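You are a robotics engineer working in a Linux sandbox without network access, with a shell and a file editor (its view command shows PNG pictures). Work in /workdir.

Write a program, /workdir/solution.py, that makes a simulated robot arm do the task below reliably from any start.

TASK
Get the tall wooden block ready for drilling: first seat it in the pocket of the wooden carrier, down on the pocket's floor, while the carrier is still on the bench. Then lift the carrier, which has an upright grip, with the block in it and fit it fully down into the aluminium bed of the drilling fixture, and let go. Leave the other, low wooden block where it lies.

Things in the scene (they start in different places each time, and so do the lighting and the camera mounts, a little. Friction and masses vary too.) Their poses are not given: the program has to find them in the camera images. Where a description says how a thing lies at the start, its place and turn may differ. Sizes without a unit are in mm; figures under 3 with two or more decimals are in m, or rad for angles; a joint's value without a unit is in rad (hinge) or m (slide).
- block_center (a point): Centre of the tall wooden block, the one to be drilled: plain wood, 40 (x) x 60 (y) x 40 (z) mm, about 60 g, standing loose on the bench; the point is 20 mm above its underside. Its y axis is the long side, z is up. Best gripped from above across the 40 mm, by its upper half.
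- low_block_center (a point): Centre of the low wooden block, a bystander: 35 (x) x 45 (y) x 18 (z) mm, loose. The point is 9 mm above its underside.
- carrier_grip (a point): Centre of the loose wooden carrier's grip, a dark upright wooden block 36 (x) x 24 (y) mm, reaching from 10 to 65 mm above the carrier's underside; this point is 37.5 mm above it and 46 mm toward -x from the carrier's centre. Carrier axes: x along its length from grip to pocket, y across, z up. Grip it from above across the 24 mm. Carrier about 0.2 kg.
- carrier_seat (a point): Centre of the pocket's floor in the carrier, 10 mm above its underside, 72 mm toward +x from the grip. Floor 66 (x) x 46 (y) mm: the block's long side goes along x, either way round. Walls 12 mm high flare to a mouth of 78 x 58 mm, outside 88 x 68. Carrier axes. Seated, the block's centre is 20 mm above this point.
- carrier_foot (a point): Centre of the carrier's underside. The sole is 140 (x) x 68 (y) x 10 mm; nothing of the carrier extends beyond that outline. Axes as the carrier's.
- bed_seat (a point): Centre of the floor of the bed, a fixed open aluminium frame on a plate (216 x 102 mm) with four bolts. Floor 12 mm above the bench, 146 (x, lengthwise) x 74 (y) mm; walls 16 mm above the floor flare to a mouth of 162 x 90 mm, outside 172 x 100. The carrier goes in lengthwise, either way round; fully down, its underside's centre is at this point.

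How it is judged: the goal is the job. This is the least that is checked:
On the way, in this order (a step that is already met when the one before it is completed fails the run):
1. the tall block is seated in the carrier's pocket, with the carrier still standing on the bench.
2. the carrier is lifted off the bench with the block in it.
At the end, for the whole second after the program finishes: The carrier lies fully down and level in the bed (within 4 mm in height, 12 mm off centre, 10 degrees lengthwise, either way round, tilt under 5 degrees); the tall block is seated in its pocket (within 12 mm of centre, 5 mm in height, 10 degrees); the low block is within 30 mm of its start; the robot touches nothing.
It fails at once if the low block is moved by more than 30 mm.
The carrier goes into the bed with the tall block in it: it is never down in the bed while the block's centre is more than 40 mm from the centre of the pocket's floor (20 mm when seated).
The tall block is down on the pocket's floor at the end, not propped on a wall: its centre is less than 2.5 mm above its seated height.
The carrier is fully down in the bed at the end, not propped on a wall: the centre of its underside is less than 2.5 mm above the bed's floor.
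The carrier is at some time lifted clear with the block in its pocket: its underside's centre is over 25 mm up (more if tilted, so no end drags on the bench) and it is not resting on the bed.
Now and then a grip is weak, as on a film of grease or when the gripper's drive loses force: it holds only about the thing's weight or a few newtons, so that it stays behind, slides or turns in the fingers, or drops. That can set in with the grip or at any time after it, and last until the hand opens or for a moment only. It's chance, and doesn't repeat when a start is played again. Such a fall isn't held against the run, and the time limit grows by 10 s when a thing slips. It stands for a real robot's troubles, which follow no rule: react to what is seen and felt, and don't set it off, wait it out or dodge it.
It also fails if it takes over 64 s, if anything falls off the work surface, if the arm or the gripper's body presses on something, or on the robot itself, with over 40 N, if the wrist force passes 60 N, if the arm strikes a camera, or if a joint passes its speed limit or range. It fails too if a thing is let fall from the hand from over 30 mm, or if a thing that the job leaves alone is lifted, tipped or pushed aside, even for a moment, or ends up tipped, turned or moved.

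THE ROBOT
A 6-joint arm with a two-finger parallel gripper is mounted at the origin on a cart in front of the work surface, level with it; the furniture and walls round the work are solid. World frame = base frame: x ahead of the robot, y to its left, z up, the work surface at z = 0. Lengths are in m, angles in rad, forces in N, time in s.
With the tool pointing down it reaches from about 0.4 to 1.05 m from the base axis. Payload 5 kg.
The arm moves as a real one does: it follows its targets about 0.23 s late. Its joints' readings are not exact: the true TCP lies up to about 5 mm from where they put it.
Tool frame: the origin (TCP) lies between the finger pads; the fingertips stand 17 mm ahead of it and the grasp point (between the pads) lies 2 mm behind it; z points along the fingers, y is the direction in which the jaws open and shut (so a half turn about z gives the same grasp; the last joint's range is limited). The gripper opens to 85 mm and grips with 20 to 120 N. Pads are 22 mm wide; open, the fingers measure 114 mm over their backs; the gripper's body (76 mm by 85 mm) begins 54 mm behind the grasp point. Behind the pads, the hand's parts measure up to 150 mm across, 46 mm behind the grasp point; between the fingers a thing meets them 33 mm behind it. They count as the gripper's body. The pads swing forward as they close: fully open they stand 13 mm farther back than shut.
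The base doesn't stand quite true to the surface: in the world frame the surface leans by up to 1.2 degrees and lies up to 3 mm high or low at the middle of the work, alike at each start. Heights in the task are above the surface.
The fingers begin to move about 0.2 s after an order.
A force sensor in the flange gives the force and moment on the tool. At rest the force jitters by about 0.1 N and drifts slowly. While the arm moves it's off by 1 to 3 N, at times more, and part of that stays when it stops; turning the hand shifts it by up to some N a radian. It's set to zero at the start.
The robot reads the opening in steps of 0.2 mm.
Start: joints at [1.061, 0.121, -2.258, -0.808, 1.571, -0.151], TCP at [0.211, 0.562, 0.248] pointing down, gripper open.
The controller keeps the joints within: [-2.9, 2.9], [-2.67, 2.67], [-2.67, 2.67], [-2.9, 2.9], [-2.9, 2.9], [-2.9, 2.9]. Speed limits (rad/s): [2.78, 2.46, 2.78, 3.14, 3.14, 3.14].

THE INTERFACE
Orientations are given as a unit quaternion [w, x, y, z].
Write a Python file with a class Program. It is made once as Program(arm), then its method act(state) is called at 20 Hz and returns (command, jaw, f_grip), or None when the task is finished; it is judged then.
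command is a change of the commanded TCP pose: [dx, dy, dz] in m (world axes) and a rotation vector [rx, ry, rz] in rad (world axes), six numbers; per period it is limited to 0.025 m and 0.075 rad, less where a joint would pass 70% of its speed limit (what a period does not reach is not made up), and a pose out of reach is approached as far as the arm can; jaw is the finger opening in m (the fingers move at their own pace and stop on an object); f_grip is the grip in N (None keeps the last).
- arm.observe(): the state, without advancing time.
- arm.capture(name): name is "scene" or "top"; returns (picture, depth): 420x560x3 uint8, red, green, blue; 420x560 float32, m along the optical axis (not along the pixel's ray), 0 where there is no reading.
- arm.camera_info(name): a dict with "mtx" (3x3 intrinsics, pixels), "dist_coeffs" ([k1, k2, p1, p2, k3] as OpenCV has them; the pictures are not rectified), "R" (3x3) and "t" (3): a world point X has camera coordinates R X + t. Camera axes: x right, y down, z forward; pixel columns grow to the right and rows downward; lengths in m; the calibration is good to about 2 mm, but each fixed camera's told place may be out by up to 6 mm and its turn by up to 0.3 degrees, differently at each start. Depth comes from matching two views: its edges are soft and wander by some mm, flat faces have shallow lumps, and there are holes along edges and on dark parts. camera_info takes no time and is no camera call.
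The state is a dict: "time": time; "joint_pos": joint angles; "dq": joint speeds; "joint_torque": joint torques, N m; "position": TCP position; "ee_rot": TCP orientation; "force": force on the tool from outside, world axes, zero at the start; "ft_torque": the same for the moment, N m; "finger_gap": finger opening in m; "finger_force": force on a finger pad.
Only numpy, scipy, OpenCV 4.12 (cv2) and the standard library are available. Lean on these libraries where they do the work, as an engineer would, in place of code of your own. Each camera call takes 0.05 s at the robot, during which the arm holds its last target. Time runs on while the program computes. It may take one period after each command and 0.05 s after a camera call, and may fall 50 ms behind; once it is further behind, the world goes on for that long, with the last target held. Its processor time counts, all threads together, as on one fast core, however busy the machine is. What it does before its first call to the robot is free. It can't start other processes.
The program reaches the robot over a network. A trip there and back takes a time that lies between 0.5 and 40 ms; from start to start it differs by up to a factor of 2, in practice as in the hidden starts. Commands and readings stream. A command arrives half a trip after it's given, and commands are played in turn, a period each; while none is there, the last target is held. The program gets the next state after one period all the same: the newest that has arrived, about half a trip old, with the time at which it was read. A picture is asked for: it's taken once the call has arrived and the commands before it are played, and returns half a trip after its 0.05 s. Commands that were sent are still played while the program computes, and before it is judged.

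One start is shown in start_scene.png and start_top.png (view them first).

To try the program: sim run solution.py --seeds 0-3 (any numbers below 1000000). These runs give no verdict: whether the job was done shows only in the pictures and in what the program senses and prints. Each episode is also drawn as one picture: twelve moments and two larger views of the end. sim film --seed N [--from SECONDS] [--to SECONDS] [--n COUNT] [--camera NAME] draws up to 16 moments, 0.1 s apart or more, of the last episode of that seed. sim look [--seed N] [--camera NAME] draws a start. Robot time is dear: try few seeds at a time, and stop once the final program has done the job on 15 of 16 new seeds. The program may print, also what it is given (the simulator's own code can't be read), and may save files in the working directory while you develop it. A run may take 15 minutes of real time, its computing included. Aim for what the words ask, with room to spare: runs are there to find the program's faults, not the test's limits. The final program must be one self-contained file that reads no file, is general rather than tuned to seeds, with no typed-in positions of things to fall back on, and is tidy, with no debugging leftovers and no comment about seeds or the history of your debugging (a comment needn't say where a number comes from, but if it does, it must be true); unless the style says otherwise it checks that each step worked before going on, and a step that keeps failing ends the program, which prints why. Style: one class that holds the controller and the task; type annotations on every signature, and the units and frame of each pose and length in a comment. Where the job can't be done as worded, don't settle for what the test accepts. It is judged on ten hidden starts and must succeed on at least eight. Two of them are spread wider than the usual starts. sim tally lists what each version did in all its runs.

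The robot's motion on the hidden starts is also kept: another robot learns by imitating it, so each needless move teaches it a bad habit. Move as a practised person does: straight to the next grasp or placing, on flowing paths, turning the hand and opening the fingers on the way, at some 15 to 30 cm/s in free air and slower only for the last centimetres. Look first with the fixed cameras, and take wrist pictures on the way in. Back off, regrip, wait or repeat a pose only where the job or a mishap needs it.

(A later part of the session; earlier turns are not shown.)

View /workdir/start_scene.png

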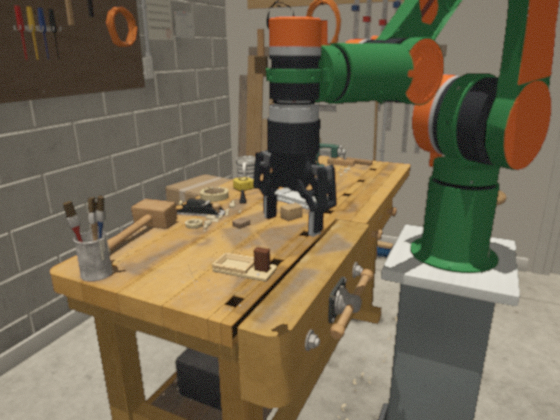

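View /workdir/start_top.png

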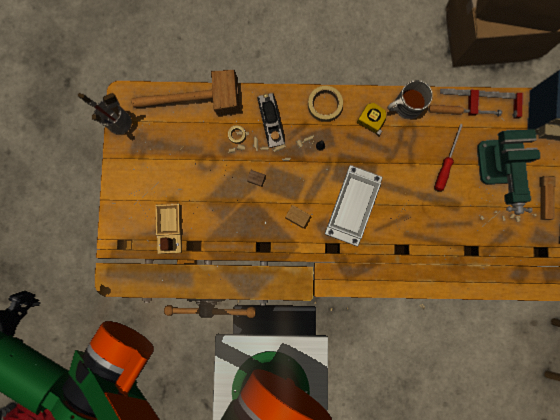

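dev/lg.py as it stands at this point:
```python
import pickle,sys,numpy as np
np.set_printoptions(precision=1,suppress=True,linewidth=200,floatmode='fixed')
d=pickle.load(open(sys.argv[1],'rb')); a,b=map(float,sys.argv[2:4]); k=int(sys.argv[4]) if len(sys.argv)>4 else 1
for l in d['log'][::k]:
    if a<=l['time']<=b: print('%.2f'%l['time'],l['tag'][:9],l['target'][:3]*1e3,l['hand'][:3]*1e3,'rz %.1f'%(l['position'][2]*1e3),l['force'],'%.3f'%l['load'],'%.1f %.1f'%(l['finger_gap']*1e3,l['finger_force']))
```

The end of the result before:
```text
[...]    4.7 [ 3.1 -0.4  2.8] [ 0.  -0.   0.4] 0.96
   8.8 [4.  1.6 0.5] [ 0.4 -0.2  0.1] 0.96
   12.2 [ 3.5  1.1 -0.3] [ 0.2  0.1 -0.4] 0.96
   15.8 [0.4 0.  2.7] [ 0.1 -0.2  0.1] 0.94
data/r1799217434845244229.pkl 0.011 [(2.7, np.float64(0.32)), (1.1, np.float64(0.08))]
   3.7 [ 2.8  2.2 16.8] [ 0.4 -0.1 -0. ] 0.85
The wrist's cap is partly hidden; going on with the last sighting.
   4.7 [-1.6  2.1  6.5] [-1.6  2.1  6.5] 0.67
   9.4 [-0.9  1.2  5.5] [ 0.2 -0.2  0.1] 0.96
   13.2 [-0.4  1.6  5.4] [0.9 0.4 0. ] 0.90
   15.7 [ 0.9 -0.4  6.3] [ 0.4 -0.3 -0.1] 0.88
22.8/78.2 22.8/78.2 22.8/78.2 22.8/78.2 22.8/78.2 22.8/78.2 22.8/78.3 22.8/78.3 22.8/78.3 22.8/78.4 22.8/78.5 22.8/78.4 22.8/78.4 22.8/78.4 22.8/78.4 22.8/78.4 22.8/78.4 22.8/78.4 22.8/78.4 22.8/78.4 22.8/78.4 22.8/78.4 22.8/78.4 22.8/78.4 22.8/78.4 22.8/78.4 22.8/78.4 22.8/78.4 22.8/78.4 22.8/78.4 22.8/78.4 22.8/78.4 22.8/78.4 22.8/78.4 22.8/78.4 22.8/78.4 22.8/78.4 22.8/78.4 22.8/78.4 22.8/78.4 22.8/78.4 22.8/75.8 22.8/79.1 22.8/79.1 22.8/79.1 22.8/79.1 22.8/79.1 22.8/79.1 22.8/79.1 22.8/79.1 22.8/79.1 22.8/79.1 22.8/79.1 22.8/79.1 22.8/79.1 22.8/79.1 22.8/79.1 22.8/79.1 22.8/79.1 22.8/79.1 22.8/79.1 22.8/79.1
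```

```bash
cd /workdir; python3 dev/lg.py data/r1799217409520627136.pkl 12.7 13.6; mv data/r*.pkl data/old; sed -i 's/def pick(s,n,l): s.tag=.pick .+n;/def pick(s,n,l): s.tag="pick "+n; s.say("grasp",(l[3:5]*57.3).round());/' dev/wrap.py; cat solution.py dev/wrap.py > dev/run.py; sim run dev/run.py --seeds 6,8,10,15
```

```text
12.70 carry car [ 523.1 -125.1   97.3] [546.3 -61.5  98.5] rz 102.4 [-1.2 -2.2 -3.0] 0.095 22.8 78.4
12.75 carry car [ 520.4 -132.4   96.0] [541.8 -73.6  98.5] rz 102.5 [-1.9 -2.6 -4.8] 0.100 22.8 78.4
12.80 carry car [ 518.5 -137.5   94.3] [537.4 -85.5  98.4] rz 102.6 [-3.4 -2.0 -3.8] 0.104 22.8 78.4
12.85 carry car [ 517.3 -140.7   92.2] [533.2 -96.8  98.3] rz 102.6 [-1.9 -2.6 -4.1] 0.109 22.8 78.4
12.90 carry car [ 516.7 -142.4   90.0] [ 529.4 -107.2   98.1] rz 102.4 [-3.0 -3.6 -2.7] 0.108 22.8 78.4
12.95 carry car [ 516.5 -143.1   87.8] [ 526.1 -116.4   97.8] rz 102.3 [-3.1 -2.5 -3.1] 0.109 22.8 78.4
13.00 carry car [ 516.4 -143.2   85.9] [ 523.5 -124.2   97.3] rz 101.8 [-2.1 -2.9 -3.6] 0.112 22.8 78.4
13.05 carry car [ 516.4 -143.2   84.3] [ 521.4 -130.3   96.4] rz 100.9 [-3.0 -3.0 -2.4] 0.076 22.8 75.8
13.10 carry car [ 516.4 -143.2   83.2] [ 520.1 -134.7   94.8] rz 99.4 [-2.6 -2.6 -3.2] 0.082 22.8 79.1
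13.15 carry car [ 516.4 -143.2   82.3] [ 518.8 -137.5   92.4] rz 97.1 [-2.5 -3.3 -3.2] 0.077 22.8 79.1
13.20 carry car [ 516.4 -143.2   81.7] [ 517.6 -138.9   89.6] rz 94.2 [-2.8 -3.6 -3.2] 0.061 22.8 79.1
13.25 carry car [ 516.4 -143.2   81.2] [ 516.4 -139.6   86.6] rz 91.3 [-2.3 -3.8 -4.6] 0.103 22.8 79.1
13.30 carry car [ 516.4 -143.2   80.7] [ 515.5 -139.8   84.1] rz 88.8 [-2.5 -3.0 -3.8] 0.116 22.8 79.1
13.35 insert ca [ 516.4 -143.2   80.2] [ 513.2 -139.2   81.3] rz 87.0 [-3.1 -2.5 -4.1] 0.121 22.8 79.1
13.53 insert ca [ 516.4 -143.2   79.7] [ 514.2 -140.4   81.2] rz 85.9 [-2.1 -2.5 -3.7] 0.121 22.8 79.1
13.57 insert ca [ 516.4 -143.2   79.2] [ 514.6 -140.9   81.4] rz 86.1 [-2.6 -2.1 -4.2] 0.112 22.8 79.1
seed 6: ran (27.23 s, 0.17 s of it while the program computed)
  peaks (forces smoothed over 0.04 s; joint_speed as a share of its limit): {'wrist_N': 25.79, 'joint_speed': 0.23}
  printed:
    0.00 {'bed': [514.2, 356.3, 0.0, 172.2, 0.0, 0.0], 'carrier': [509.1, -258.0, 0.0, 164.5, 0.0, 0.0], 'block': [426.8, 3.8, 0.0, 8.4, 0.0, 0.0]}
    0.00 grasp [8. 9.]
    4.52 picked block None [  4.5   0.  -37.3] err [-0.1 -3.5  1.7]
    9.08 inserted None gap -1.2 ticks 47 weak False err [-1.  -2.7  1.7] xy [ 0.1 -0. ]
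    9.33 grasp [-15.   0.]
    10.90   sees True 189 -7.6
    10.90 picked carrier None [-47.4   0.  -50.3] err [-0.1 -3.   2.8]
    11.12 carried the carrier turned in the fingers weak True load 0.000..0.000
    12.1 s: the carrier turned in the fingers; looking again.
    14.72 {'bed': [514.2, 356.3, 0.0, 172.2, 0.0, 0.0], 'carrier': [508.6, -259.8, 0.0, 164.9, 0.0, 0.0], 'block': [484.1, -254.3, 11.6, 164.4, 0.0, 0.0]}
    14.72 grasp [-15.   0.]
    18.37   sees True 190 -6.4
    18.37 picked carrier None [-48.3   0.  -48.3] err [-0.1 -3.   5. ]
    21.98 carried None weak False load 0.078..0.119
    22.04   sees True 487 -0.7
    24.31 inserted None gap 1.5 ticks 44 weak False err [-0.6 -4.6  5. ] xy [-0.   0.2]
    25.61   sees True 538 0.2
    Done after 25.9 s.
    /workdir/data/r1799217645504856655.pkl
seed 8: ran (20.07 s, 0.09 s of it while the program computed)
  peaks (forces smoothed over 0.04 s; joint_speed as a share of its limit): {'wrist_N': 17.72, 'joint_speed': 0.23}
  printed:
    0.00 {'bed': [607.5, 325.3, 0.0, 174.1, 0.0, 0.0], 'carrier': [403.0, -232.9, 0.0, 6.1, 0.0, 0.0], 'block': [551.0, -110.5, 0.0, -4.3, 0.0, 0.0]}
    0.00 grasp [-4.  0.]
    5.02 picked block None [ -1.7  -0.  -34.5] err [-0.7 -4.   3.2]
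    8.93 inserted None gap 0.3 ticks 41 weak False err [-1.6 -3.5  3.2] xy [ 0.1 -0. ]
    9.18 grasp [ 6. 14.]
    10.79   sees True 181 -6.0
    10.79 picked carrier None [ 57.7   0.  -36.6] err [-3.  -3.6  2.2]
    14.31 carried None weak False load 0.055..0.136
    14.38   sees True 387 0.8
    17.14 inserted None gap -0.7 ticks 54 weak False err [-2.  -6.7  2.2] xy [-0.   0.2]
    18.44   sees True 432 1.0
    Done after 18.8 s.
    /workdir/data/r1799217644923152699.pkl
seed 10: ran (20.07 s, 0.14 s of it while the program computed)
  peaks (forces smoothed over 0.04 s; joint_speed as a share of its limit): {'wrist_N': 24.22, 'joint_speed': 0.23}
  printed:
    0.00 {'bed': [432.0, 206.3, 0.0, 15.7, 0.0, 0.0], 'carrier': [582.7, -307.5, 0.0, 30.3, 0.0, 0.0], 'block': [541.6, 94.4, 0.0, 45.0, 0.0, 0.0]}
    0.00 grasp [45.  0.]
    4.42 picked block None [ -1.6   0.  -34.6] err [ 0.9 -1.  -0.5]
    8.93 inserted None gap 1.4 ticks 36 weak False err [-2.  -1.5 -0.5] xy [0. 0.]
    9.18 grasp [30.  9.]
    10.80   sees True 168 -2.9
    10.80 picked carrier None [ 53.7   0.  -41.7] err [-3.1 -1.1 -0.6]
    14.12 carried None weak False load 0.065..0.133
    14.18   sees True 453 2.1
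    17.10 inserted None gap -1.4 ticks 57 weak False err [-0.2 -1.6 -0.6] xy [0.1 0.2]
    18.40   sees True 436 0.2
    Done after 18.7 s.
    /workdir/data/r1799217637100000883.pkl
seed 15: ran (21.65 s, 0.08 s of it while the program computed)
  peaks (forces smoothed over 0.04 s; joint_speed as a share of its limit): {'wrist_N': 20.67, 'joint_speed': 0.37}
  printed:
    0.00 {'bed': [484.3, 104.4, 0.0, 173.0, 0.0, 0.0], 'carrier': [496.8, -221.8, 0.0, 307.4, 0.0, 0.0], 'block': [409.9, -106.9, 0.0, 97.6, 0.0, 0.0]}
    0.00 grasp [ 98. -18.]
    5.01 picked block None [-12.4   0.  -36. ] err [-1.8  3.1  5.8]
    11.78 inserted None gap -0.5 ticks 44 weak False err [0.1 0.2 5.8] xy [0.1 0. ]
    12.03 grasp [-53.   5.]
    13.63   sees True 53 2.9
    13.63 picked carrier None [ 51.8   0.  -43.7] err [-1.4  1.4  5.2]
    16.00 carried None weak False load 0.044..0.138
    16.07   sees True 338 -0.1
    18.73 inserted None gap -0.4 ticks 52 weak False err [-1.  -0.2  5.2] xy [0.1 0.1]
    20.02   sees True 342 0.9
    Done after 20.3 s.
    /workdir/data/r1799217645123595192.pkl
seed 6 drawn, picture: /workdir/pics/film_35_6.png
seed 8 drawn, picture: /workdir/pics/film_35_8.png
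seed 10 drawn, picture: /workdir/pics/film_35_10.png
seed 15 drawn, picture: /workdir/pics/film_35_15.png
4 run
```

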